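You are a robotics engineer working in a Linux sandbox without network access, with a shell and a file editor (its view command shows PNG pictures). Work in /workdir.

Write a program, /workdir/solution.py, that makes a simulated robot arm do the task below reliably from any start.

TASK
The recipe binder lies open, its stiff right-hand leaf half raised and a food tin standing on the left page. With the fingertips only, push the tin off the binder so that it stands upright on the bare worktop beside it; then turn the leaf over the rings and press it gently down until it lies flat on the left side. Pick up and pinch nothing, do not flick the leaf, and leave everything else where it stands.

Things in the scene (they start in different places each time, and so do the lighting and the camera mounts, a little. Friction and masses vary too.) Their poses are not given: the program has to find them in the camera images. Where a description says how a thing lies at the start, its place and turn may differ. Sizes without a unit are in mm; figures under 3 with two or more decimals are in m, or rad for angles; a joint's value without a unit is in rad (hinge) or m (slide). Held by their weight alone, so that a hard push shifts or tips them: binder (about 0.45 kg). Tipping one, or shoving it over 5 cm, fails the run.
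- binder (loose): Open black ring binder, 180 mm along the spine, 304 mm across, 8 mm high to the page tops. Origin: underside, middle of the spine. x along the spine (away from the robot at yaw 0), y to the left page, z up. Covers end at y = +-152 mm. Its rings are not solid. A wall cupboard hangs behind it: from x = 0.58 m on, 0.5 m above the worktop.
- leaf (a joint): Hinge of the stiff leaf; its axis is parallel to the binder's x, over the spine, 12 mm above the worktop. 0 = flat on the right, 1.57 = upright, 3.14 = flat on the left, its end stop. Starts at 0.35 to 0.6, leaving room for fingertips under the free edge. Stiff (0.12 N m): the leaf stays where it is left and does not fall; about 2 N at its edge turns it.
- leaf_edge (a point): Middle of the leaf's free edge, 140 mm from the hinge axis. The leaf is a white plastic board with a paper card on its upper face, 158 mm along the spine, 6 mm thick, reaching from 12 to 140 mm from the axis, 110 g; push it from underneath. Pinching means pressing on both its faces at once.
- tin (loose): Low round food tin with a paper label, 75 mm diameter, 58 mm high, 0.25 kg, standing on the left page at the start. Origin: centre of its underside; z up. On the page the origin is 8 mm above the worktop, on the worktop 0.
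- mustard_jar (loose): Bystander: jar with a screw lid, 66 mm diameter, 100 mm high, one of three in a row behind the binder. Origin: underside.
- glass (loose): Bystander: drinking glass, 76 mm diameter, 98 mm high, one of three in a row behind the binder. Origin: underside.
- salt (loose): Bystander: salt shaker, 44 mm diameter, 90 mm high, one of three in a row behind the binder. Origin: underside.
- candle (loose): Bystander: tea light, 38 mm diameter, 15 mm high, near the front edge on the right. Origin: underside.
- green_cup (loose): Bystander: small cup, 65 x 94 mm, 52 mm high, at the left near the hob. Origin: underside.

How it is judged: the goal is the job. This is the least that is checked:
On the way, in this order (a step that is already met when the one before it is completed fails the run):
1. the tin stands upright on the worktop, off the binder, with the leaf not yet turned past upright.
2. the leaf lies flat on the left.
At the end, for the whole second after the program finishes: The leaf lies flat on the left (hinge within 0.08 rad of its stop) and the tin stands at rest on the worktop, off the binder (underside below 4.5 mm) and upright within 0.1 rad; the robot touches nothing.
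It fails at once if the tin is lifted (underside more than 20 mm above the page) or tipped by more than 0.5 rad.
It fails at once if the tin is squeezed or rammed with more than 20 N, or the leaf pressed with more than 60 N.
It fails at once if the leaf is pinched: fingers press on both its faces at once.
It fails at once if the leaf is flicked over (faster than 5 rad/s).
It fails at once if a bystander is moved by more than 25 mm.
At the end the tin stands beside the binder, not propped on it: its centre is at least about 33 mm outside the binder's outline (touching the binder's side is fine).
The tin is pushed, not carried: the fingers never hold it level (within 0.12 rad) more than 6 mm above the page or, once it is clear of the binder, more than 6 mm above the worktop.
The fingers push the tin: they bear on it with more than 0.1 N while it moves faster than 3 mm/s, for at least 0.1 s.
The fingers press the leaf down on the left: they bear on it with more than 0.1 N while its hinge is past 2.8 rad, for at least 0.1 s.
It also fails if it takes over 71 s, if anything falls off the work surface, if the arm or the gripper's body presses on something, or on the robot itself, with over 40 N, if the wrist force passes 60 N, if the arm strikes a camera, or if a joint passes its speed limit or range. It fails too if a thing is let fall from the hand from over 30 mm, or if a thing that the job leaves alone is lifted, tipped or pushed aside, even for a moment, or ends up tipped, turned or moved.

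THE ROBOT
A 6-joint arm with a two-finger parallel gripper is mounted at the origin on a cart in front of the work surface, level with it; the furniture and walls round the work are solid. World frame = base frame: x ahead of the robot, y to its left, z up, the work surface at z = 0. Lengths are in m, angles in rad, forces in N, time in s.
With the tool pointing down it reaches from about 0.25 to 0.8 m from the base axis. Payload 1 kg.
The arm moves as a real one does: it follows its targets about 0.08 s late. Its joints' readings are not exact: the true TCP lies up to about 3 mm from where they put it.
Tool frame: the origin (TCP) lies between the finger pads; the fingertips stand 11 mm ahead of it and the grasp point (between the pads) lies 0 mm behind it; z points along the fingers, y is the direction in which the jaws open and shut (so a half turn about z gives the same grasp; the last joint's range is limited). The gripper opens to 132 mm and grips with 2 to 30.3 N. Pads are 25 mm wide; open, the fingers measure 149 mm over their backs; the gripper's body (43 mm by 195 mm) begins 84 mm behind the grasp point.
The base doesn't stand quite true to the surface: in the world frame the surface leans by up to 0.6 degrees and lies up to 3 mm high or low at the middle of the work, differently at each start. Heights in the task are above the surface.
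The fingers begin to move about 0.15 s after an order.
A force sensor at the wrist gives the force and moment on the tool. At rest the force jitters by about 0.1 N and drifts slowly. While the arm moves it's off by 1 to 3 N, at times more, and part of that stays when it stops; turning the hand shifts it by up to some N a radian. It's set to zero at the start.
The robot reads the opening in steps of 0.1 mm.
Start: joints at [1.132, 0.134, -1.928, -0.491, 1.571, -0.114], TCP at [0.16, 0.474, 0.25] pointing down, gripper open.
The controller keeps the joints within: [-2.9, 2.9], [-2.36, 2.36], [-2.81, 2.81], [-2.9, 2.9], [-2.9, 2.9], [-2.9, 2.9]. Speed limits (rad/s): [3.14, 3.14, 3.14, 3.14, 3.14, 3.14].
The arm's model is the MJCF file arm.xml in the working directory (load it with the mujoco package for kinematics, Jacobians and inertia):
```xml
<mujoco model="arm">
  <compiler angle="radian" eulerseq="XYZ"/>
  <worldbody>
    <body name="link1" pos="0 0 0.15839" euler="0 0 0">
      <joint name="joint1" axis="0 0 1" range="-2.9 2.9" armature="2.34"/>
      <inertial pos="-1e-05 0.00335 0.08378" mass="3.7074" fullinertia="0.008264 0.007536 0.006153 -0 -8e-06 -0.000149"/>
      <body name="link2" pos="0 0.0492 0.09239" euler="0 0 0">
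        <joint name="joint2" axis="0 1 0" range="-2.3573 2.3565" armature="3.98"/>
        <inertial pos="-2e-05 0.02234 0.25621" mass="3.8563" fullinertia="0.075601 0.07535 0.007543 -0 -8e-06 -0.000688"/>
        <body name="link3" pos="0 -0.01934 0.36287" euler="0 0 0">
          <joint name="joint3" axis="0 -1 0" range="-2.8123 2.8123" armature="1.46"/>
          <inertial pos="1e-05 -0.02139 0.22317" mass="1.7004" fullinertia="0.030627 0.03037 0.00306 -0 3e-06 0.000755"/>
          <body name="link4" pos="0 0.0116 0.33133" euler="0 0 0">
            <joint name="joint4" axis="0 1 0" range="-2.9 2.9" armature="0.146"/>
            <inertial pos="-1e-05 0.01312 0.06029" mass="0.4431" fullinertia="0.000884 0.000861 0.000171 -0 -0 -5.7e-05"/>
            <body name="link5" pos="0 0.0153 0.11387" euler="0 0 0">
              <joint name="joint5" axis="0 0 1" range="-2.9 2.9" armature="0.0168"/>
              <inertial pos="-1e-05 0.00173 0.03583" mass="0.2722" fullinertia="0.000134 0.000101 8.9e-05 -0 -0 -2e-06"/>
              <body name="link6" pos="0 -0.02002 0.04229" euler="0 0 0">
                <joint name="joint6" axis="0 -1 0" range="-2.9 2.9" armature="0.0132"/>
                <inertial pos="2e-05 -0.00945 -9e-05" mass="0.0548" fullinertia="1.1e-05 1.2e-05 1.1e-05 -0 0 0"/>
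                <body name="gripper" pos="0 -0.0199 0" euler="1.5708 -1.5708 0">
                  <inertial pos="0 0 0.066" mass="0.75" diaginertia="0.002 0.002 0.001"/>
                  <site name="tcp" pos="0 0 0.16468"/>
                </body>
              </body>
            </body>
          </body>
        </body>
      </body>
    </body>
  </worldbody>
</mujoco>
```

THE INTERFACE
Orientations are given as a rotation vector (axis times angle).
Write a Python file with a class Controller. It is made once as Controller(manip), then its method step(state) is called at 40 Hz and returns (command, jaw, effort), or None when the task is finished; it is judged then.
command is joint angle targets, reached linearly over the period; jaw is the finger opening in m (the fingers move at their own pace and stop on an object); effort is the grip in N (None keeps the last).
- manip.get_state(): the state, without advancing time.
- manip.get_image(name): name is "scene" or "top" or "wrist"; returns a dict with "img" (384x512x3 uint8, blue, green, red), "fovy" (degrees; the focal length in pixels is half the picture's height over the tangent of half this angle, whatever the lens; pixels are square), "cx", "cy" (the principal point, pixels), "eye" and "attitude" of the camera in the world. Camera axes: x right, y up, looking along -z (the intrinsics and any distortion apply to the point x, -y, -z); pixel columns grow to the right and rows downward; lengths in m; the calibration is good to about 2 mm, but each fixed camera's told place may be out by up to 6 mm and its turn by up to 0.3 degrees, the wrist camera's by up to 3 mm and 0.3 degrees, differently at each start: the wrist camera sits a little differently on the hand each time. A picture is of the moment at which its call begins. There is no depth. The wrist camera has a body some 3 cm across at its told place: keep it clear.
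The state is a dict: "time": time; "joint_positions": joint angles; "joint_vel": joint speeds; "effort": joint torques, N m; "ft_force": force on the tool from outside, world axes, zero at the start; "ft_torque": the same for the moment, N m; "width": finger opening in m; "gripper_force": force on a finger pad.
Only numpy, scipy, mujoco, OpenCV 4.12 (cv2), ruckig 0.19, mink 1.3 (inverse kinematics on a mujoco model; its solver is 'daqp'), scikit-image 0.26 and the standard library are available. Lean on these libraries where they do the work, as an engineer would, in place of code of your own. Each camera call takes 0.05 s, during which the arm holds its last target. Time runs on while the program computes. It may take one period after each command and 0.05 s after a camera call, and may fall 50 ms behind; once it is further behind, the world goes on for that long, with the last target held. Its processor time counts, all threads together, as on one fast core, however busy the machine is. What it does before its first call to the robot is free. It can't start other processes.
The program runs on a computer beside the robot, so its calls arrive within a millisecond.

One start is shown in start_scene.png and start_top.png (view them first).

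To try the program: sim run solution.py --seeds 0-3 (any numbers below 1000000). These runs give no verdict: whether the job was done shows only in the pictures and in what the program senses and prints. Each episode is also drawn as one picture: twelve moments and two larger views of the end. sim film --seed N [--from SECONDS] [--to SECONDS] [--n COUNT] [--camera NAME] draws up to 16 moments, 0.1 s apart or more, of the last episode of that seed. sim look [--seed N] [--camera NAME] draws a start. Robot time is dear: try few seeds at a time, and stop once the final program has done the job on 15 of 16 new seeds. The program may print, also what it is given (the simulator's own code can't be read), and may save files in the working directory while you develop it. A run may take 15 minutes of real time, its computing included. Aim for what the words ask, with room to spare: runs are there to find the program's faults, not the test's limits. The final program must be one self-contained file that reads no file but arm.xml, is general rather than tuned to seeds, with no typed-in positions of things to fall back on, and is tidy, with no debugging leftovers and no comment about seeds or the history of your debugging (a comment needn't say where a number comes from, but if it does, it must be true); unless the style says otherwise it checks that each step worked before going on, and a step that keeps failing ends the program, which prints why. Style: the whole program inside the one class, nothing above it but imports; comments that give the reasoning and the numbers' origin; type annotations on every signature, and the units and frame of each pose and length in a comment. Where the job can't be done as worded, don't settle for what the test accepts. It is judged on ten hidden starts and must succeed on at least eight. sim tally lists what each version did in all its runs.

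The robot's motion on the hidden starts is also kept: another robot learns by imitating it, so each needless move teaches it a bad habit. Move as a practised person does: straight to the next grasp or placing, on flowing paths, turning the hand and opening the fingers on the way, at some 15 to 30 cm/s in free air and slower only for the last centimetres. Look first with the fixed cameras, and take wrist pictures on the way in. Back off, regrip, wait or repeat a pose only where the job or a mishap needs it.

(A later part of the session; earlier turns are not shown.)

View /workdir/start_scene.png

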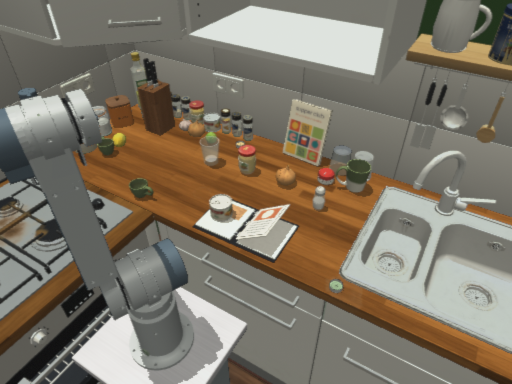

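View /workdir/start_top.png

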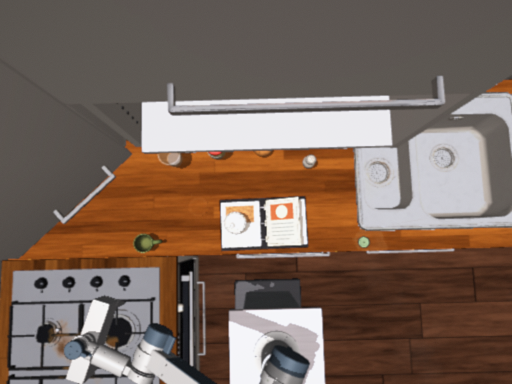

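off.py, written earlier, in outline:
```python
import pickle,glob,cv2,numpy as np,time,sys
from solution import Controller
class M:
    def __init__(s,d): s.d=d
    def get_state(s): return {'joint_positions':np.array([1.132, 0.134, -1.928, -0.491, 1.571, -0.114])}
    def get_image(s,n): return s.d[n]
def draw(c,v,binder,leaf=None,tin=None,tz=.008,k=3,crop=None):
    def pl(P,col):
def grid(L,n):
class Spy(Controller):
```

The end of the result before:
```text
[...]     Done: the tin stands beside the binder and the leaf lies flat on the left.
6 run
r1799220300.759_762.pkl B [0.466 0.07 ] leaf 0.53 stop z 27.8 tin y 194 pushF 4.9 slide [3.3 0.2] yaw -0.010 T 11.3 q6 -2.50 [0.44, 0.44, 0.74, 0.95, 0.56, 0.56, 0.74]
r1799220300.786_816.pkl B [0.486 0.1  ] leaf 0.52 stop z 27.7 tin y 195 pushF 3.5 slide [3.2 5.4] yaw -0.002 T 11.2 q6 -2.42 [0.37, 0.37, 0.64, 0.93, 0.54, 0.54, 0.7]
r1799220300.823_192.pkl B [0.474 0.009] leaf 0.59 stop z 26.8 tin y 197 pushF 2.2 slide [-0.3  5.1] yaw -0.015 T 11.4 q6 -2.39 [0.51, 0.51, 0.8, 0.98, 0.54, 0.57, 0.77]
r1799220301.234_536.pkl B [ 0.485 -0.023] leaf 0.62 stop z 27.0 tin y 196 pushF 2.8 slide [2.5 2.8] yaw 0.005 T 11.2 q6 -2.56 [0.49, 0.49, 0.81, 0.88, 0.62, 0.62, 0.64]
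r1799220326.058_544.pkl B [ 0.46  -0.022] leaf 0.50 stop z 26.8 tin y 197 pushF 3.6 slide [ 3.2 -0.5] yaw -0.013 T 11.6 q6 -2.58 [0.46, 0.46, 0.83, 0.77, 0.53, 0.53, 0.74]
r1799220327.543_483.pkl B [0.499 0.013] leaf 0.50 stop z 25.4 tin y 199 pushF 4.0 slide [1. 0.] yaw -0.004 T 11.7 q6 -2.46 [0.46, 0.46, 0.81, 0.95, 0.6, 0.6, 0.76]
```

```bash
cd /workdir; cat > off3.py <<'E'
from off import *
W=[]
for f in sorted(glob.glob('data/r*')):
    D=pickle.load(open(f,'rb'));V=D['views'];L=np.array(D['log']);t=L[:,0]
    for k in (2,3):
        r=L[np.searchsorted(t,V[k][1])];c=Controller(M({'wrist':V[k][2]}));v=c._picture('wrist')
        W.append(draw(c,v,r[12:16],None,r[16:18],tz=.008*(k==2),k=1))
    c.binder=r[12:16]
    p,s=c._search(lambda P:c._tin_score(v,P),[*r[16:18],r[14]],[.003,.003,.008],[13,13,17])
    print('tin underside mm',round((p[2]-r[14])*1e3,1),round(s,2),'gaps',np.unique(np.diff(t).round(3),return_counts=True))
print((np.linalg.norm(np.diff(L[:-1,6:9],axis=0),axis=1)/np.diff(t[:-1])*100)[::2].round().astype(int))
cv2.imwrite('W.png',grid(W,4))
E
python off3.py
cat > ends.py <<'E'
import sys,glob,cv2,numpy as np
L=[]
for s in sys.argv[1:]:
    im=cv2.imread(sorted(glob.glob(f'pics/film_*_{s}.png'))[-1]);e=im[675:]
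    a=cv2.resize(e[:,:600],(400,300),interpolation=cv2.INTER_AREA);b=cv2.resize(e[130:340,720:1070],(500,300));x=np.hstack([a,b]);cv2.putText(x,s,(410,25),0,.8,(0,255,255),2);L.append(x)
cv2.imwrite('E.png',np.vstack([np.hstack(L[i:i+2]) for i in range(0,len(L),2)]))
E
python ends.py 100 101 102 103 104 105
```

View /workdir/W.png

View /workdir/E.png

```text
tin underside mm 3.5 0.99 gaps (array([0.   , 0.025, 0.075, 0.125]), array([  1, 440,   3,   1]))
tin underside mm 1.8 0.99 gaps (array([0.   , 0.025, 0.075, 0.125]), array([  1, 432,   3,   1]))
tin underside mm 2.6 1.0 gaps (array([0.   , 0.025, 0.075, 0.125]), array([  1, 444,   3,   1]))
tin underside mm 2.4 0.96 gaps (array([0.   , 0.025, 0.075, 0.125]), array([  1, 434,   3,   1]))
tin underside mm 2.8 0.93 gaps (array([0.   , 0.025, 0.075, 0.125]), array([  1, 450,   3,   1]))
tin underside mm 2.5 0.99 gaps (array([0.   , 0.025, 0.075, 0.125]), array([  1, 454,   3,   1]))
[ 0  0  0  1  4  8 12 15 19 22 25 27 28 28 28 28 28 28 28 28 28 27 27 27 27 27 27 27 27 27 26 26 26 26 26 25 25 25 25 24 24 24 23 23 23 22 21 19 17 10 13 18 20 18 17 16 15 15 15 15 15 15 14 13 11  9
  8  7  7  6  6  7  7  7  7  7  7  7  7  8  8  8  8  8  8  8  8  8  8  8  8  8  9  8  8  8  8  8  8  7  4  2  0  0  0  1  5 10 14 17 20 22 24 25 25 25 26 25 24 25 25 26 25 25 25 26 26 25 25 25 25 24
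 23 21 18 12  7 10 15 17 15 14 13 12 12 12 12 12 12 11 10 12 15 16 16 16 16 15 15 15 15 15 15 15 15 15 14 15 15 14 15 15 15 14 14 14 14 14 15 14 14 14 14 14 14 15 15 15 15 13 12 11 10  9  8  8  8  7
  5  4  3  2  2  2  1  1  1  1  1  1  1  1  1  1  0  0  0  0  0  3  6 12 16 17 16 13  9  6  2]
```

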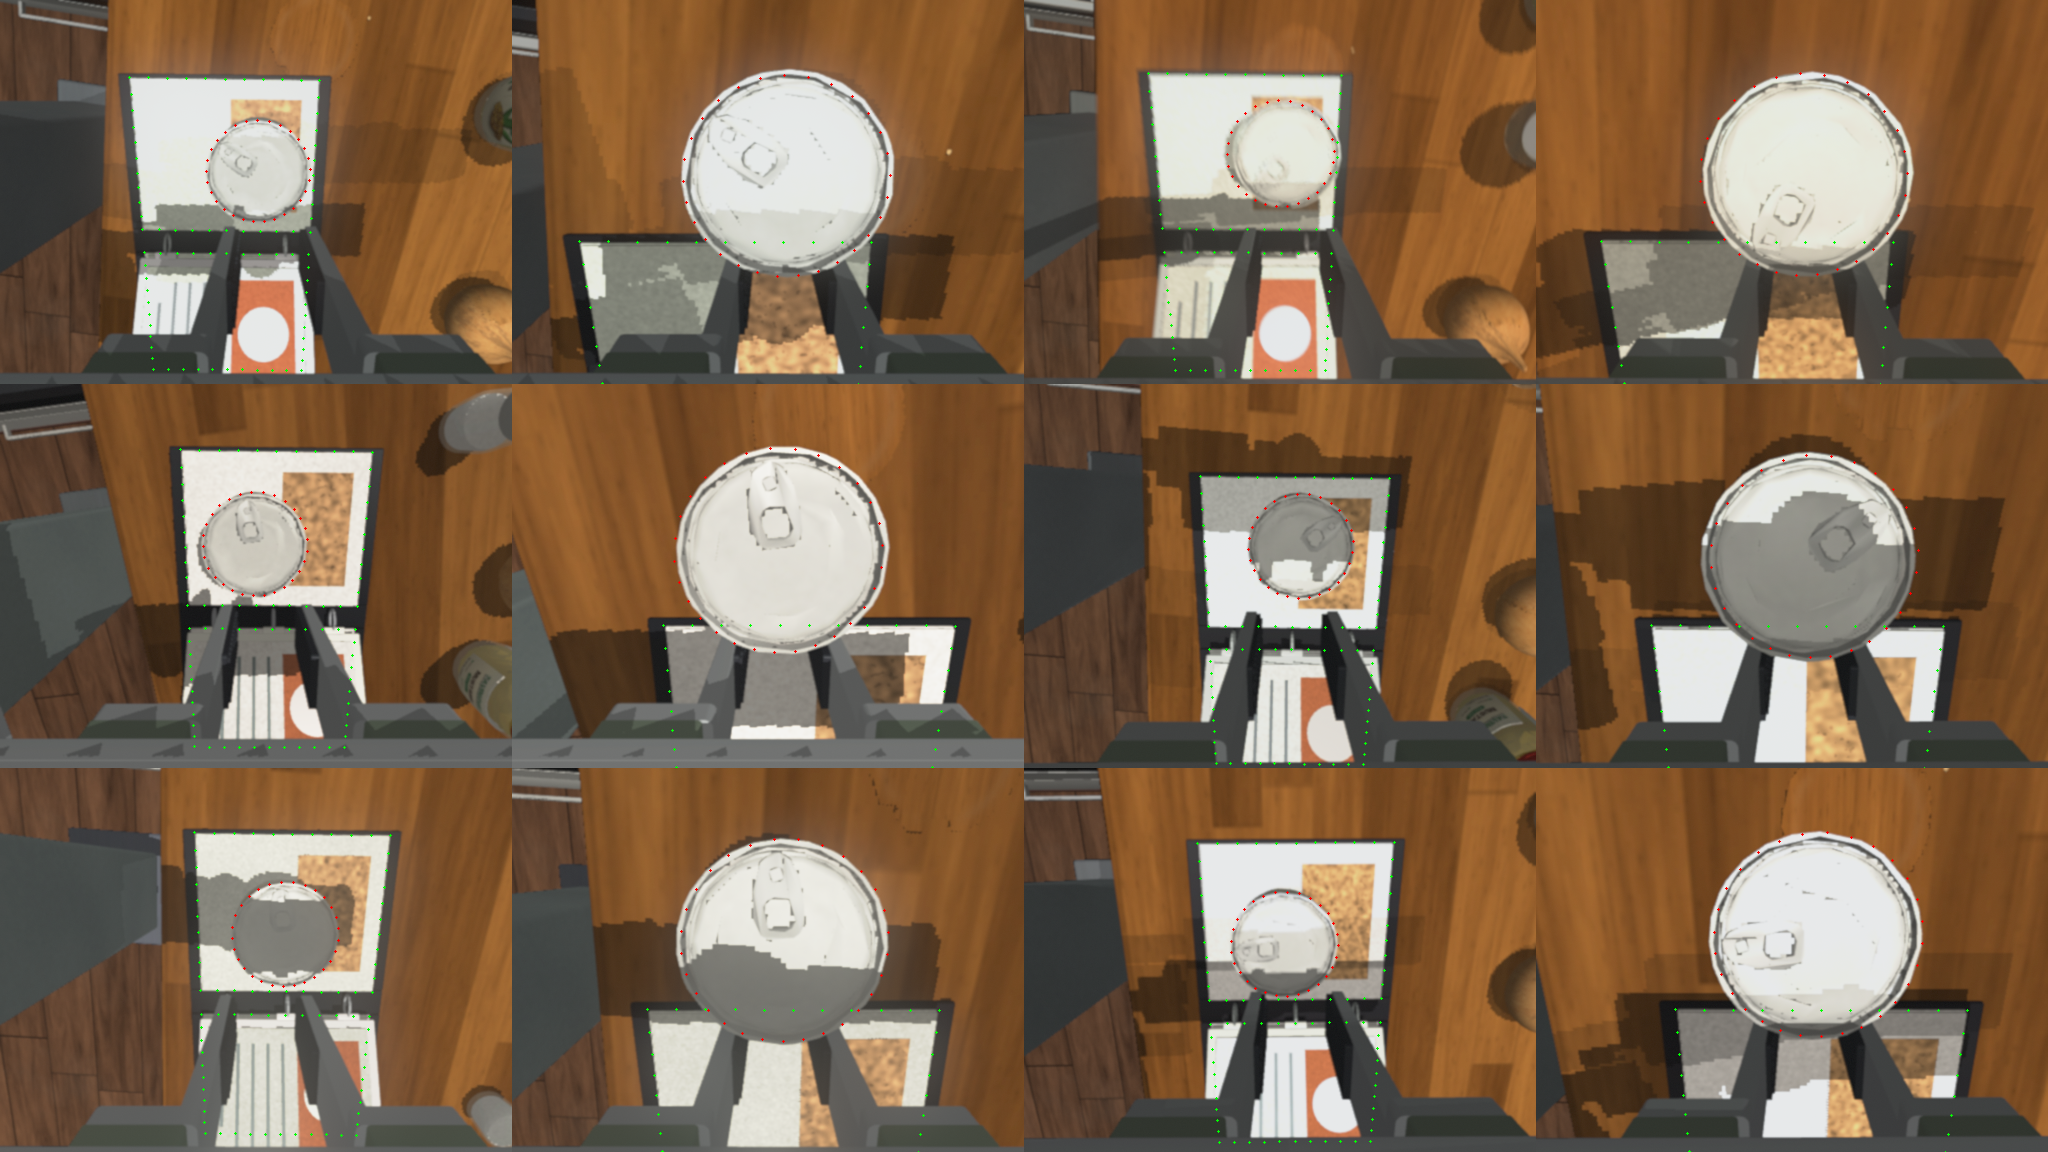

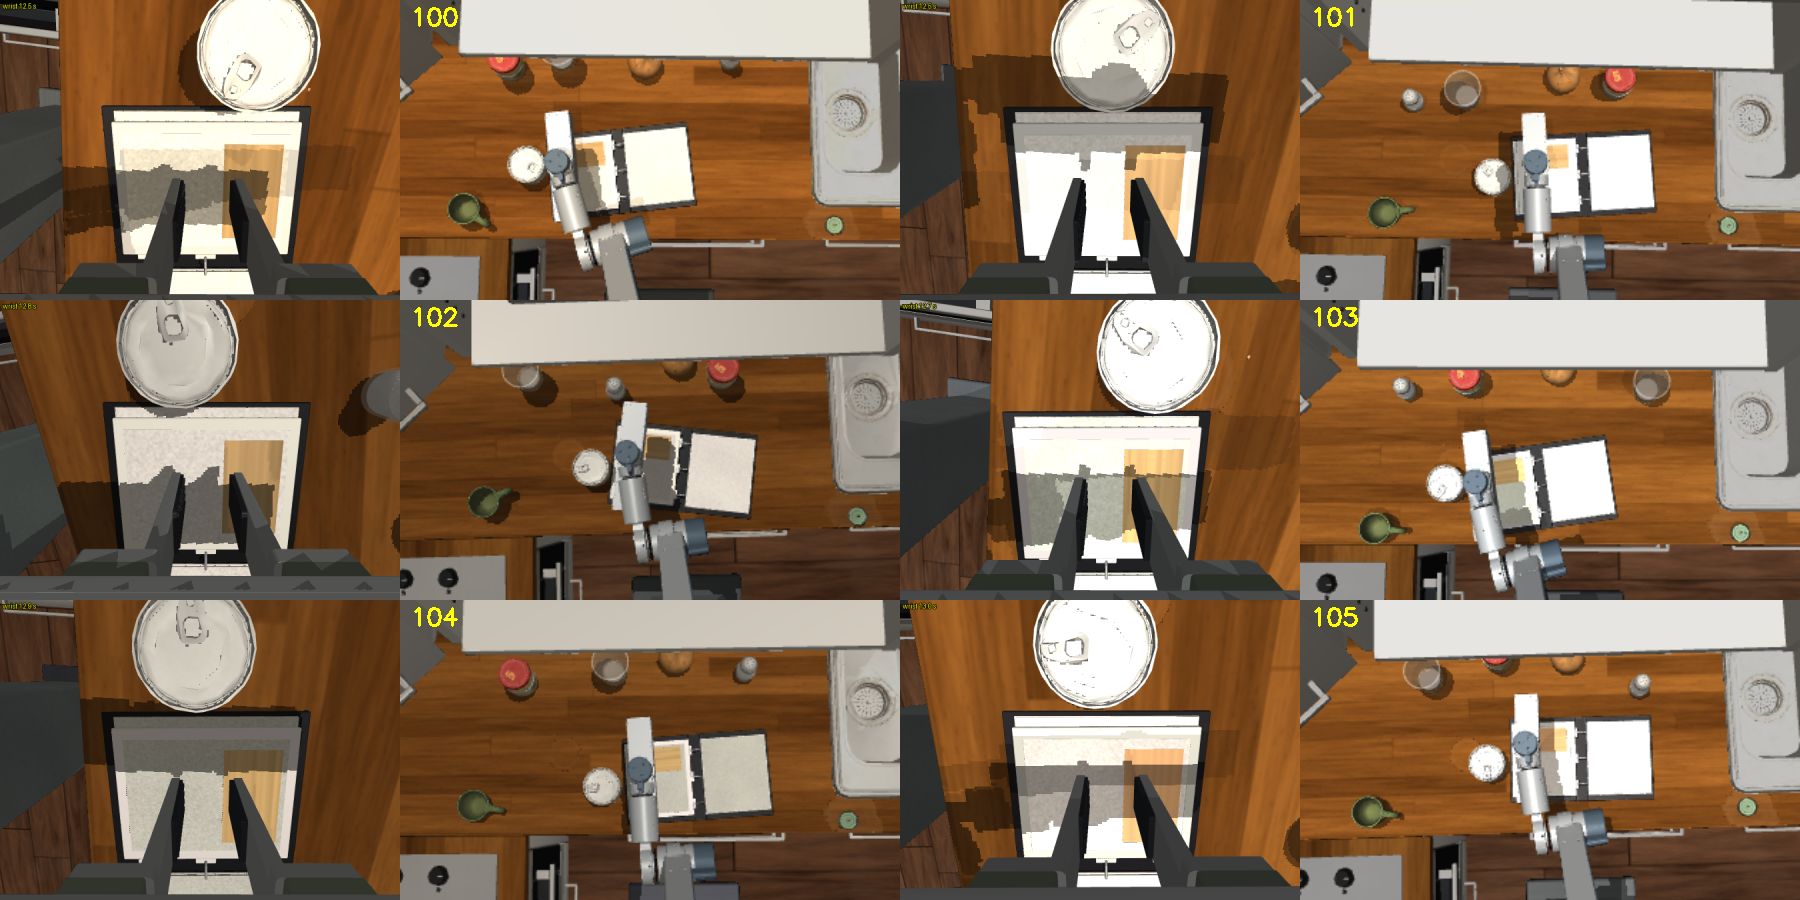

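```bash
cd /workdir; cat > off4.py <<'E'
from off import *
for f in sorted(glob.glob('old/r*'))[:-1]+sorted(glob.glob('data/r*')):
    D=pickle.load(open(f,'rb'));V=D['views'];L=np.array(D['log']);t=L[:,0];o=[]
    for k in (2,3):
        r=L[np.searchsorted(t,V[k][1])];c=Controller(M({'wrist':V[k][2]}));v=c._picture('wrist');c.binder=r[12:16]
        p,s=c._search(lambda P:c._tin_score(v,P),[*r[16:18],r[14]+.008*(k==2)],[.003,.003,.008],[13,13,17]);o.append((p[2]-r[14])*1e3)
    c.pose=r[1:6];d=(p[:2]-c._cradled_tin())@c._left(r[4])
    print(f[:4],'gap %.0f'%(c._to_binder(p)[1]*1e3-189.5),'z on page %.1f  z after %.1f'%tuple(o),'rim ahead of cradle %.1f'%(d*1e3))
E
python off4.py
```

```text
old/ gap 14 z on page 7.4  z after 0.4 rim ahead of cradle -0.7
old/ gap 14 z on page 8.8  z after 2.0 rim ahead of cradle -1.2
old/ gap 21 z on page 8.8  z after 2.4 rim ahead of cradle -0.7
old/ gap 21 z on page 8.8  z after 2.4 rim ahead of cradle -0.7
old/ gap 21 z on page 8.8  z after 2.3 rim ahead of cradle -1.1
old/ gap 21 z on page 0.2  z after 2.9 rim ahead of cradle -1.4
old/ gap 21 z on page 7.4  z after 0.6 rim ahead of cradle -0.9
old/ gap 11 z on page 7.2  z after 2.3 rim ahead of cradle 0.5
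old/ gap 12 z on page 9.4  z after 0.1 rim ahead of cradle 1.6
old/ gap 10 z on page 6.1  z after -0.7 rim ahead of cradle 0.4
old/ gap 11 z on page 4.4  z after -2.1 rim ahead of cradle 1.0
old/ gap 10 z on page 7.4  z after 0.2 rim ahead of cradle -0.0
old/ gap 10 z on page 0.1  z after 1.9 rim ahead of cradle 0.1
old/ gap 10 z on page 7.9  z after 0.5 rim ahead of cradle -0.2
data gap 6 z on page 5.6  z after 3.5 rim ahead of cradle -0.5
data gap 6 z on page 12.7  z after 1.8 rim ahead of cradle -1.4
data gap 9 z on page 11.7  z after 2.6 rim ahead of cradle 1.7
data gap 7 z on page 11.5  z after 2.4 rim ahead of cradle -0.2
data gap 6 z on page 6.9  z after 2.8 rim ahead of cradle -0.6
data gap 8 z on page 7.5  z after 2.5 rim ahead of cradle 1.4
```

```bash
cd /workdir; cat > off5.py <<'E'
from off import *
for f,k in (('old/r1799219893.625.pkl',3),('old/r1799220251.447_926.pkl',7)):
    D=pickle.load(open(f,'rb'));V=D['views'];L=np.array(D['log']);t=L[:,0]
    r=L[np.searchsorted(t,V[k][1])];c=Controller(M({'wrist':V[k][2]}));v=c._picture('wrist');c.binder=r[12:16]
    p,s=c._search(lambda P:c._tin_score(v,P),[*r[16:18],r[14]],[.003,.003,.008],[13,13,17]);c.pose=r[1:6]
    print(V[k][:2],'gap %.1f'%(c._to_binder(p)[1]*1e3-189.5),'rim depth below camera %.1f'%((V[k][2]['eye'][2]-p[2]-.058)*1e3),'z %.1f'%((p[2]-r[14])*1e3),'ahead %.1f'%((p[:2]-c._cradled_tin())@c._left(r[4])*1e3))
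E
python off5.py; sim run solution.py --seeds 200-204 | grep -v "printed\|drawn"
```

```text
('wrist', 5.175) gap 20.6 rim depth below camera 112.4 z 2.9 ahead -1.4
('wrist', 8.35) gap 5.0 rim depth below camera 112.8 z 2.5 ahead -2.0
seed 200: ran (13.22 s)
  peaks (forces smoothed over 0.04 s; joint_speed as a share of its limit): {'wrist_N': 8.39, 'joint_speed': 0.45}
    Done: the tin stands beside the binder and the leaf lies flat on the left.
seed 201: ran (12.6 s)
  peaks (forces smoothed over 0.04 s; joint_speed as a share of its limit): {'wrist_N': 6.76, 'joint_speed': 0.43}
    Done: the tin stands beside the binder and the leaf lies flat on the left.
seed 202: ran (12.65 s)
  peaks (forces smoothed over 0.04 s; joint_speed as a share of its limit): {'wrist_N': 6.63, 'joint_speed': 0.42}
    Done: the tin stands beside the binder and the leaf lies flat on the left.
seed 203: ran (12.7 s)
  peaks (forces smoothed over 0.04 s; joint_speed as a share of its limit): {'wrist_N': 7.03, 'joint_speed': 0.42}
    Done: the tin stands beside the binder and the leaf lies flat on the left.
seed 204: ran (12.52 s)
  peaks (forces smoothed over 0.04 s; joint_speed as a share of its limit): {'wrist_N': 6.32, 'joint_speed': 0.51}
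    Done: the tin stands beside the binder and the leaf lies flat on the left.
5 run
```

```bash
cd /workdir; sim run solution.py --seeds 205-209 | grep -v "printed\|drawn"; python ends.py $(seq 200 209); sim tally solution.py
```

View /workdir/E.png

```text
seed 205: ran (13.3 s)
  peaks (forces smoothed over 0.04 s; joint_speed as a share of its limit): {'wrist_N': 6.46, 'joint_speed': 0.41}
    Done: the tin stands beside the binder and the leaf lies flat on the left.
seed 206: ran (13.12 s)
  peaks (forces smoothed over 0.04 s; joint_speed as a share of its limit): {'wrist_N': 8.61, 'joint_speed': 0.46}
    Done: the tin stands beside the binder and the leaf lies flat on the left.
seed 207: ran (13.4 s)
  peaks (forces smoothed over 0.04 s; joint_speed as a share of its limit): {'wrist_N': 7.44, 'joint_speed': 0.44}
    Done: the tin stands beside the binder and the leaf lies flat on the left.
seed 208: ran (12.65 s)
  peaks (forces smoothed over 0.04 s; joint_speed as a share of its limit): {'wrist_N': 6.18, 'joint_speed': 0.41}
    Done: the tin stands beside the binder and the leaf lies flat on the left.
seed 209: ran (12.95 s)
  peaks (forces smoothed over 0.04 s; joint_speed as a share of its limit): {'wrist_N': 7.07, 'joint_speed': 0.42}
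    Done: the tin stands beside the binder and the leaf lies flat on the left.
5 run
version 1, probe.py: 10 runs, on seeds 0-9; peak wrist force 0 N, highest fall 0 mm, largest shift of a thing to be left alone 0 mm
version 2, hover.py: 2 runs, on seeds 0-1; peak wrist force 2 N, highest fall 0 mm, largest shift of a thing to be left alone 0 mm
version 3, dev.py: 2 runs, on seeds 0-1; peak wrist force 14 N, highest fall 0 mm, largest shift of a thing to be left alone 0 mm
version 4, devA.py: 1 runs, on seeds 0; peak wrist force 6 N, highest fall 0 mm, largest shift of a thing to be left alone 0 mm
version 5, devB.py: 1 runs, on seeds 0; peak wrist force 8 N, highest fall 0 mm, largest shift of a thing to be left alone 0 mm
version 6, dev.py: 4 runs, on seeds 0-3; peak wrist force 8 N, highest fall 0 mm, largest shift of a thing to be left alone 0 mm
version 7, dev.py: 7 runs, on seeds 3-9; peak wrist force 8 N, highest fall 0 mm, largest shift of a thing to be left alone 0 mm
version 8, fault.py: 1 runs, on seeds 2; peak wrist force 7 N, highest fall 0 mm, largest shift of a thing to be left alone 0 mm
version 9, dev.py: 6 runs, on seeds 100-105; peak wrist force 9 N, highest fall 0 mm, largest shift of a thing to be left alone 0 mm
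version 10, solution.py as it stands: 10 runs, on seeds 200-209; peak wrist force 9 N, highest fall 0 mm, largest shift of a thing to be left alone 0 mm
```

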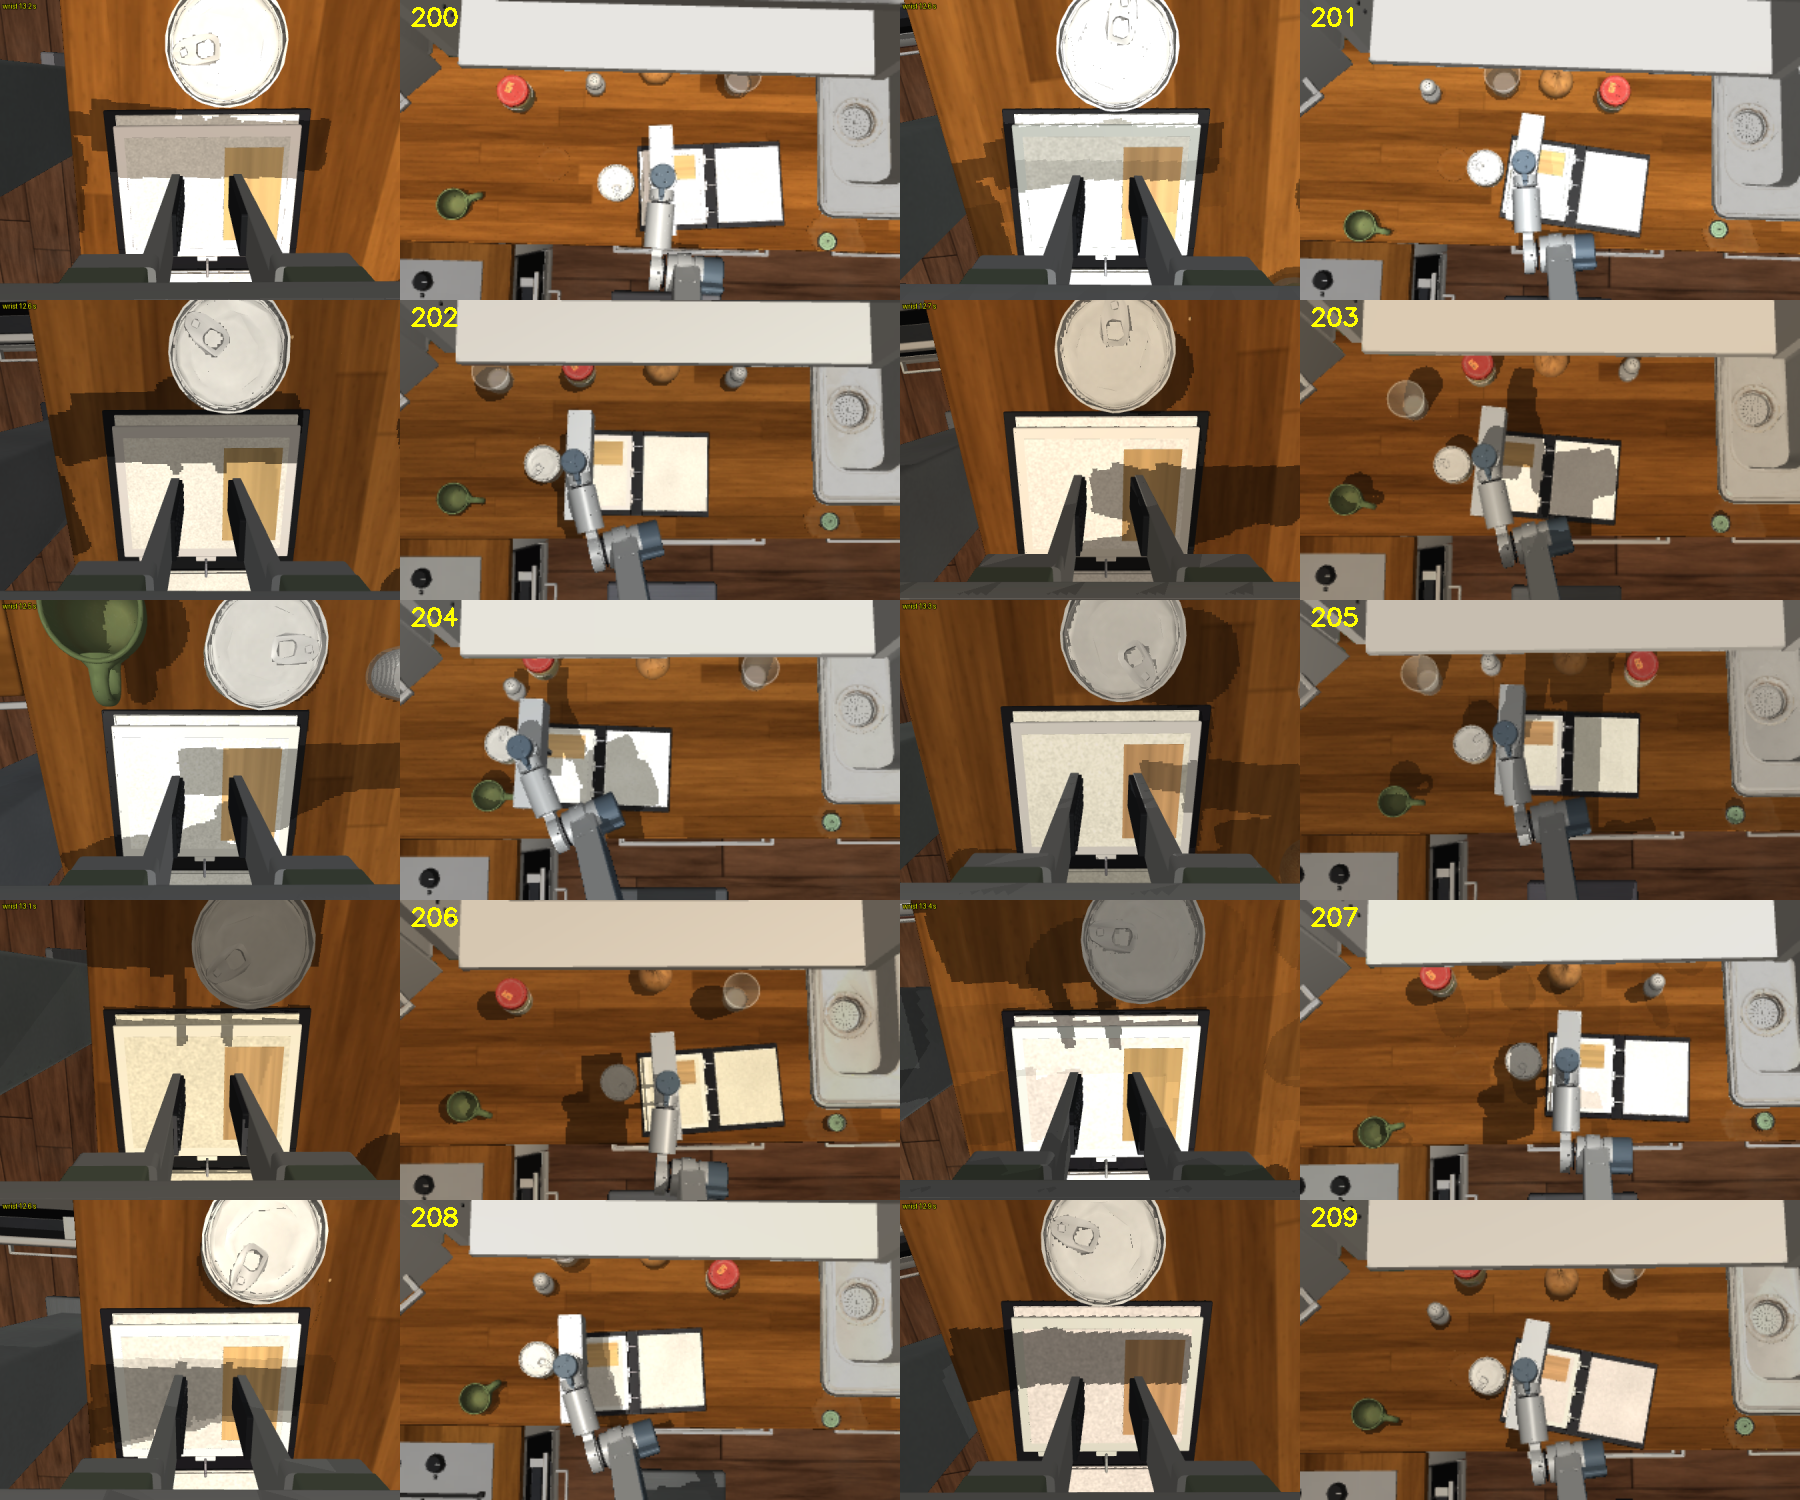

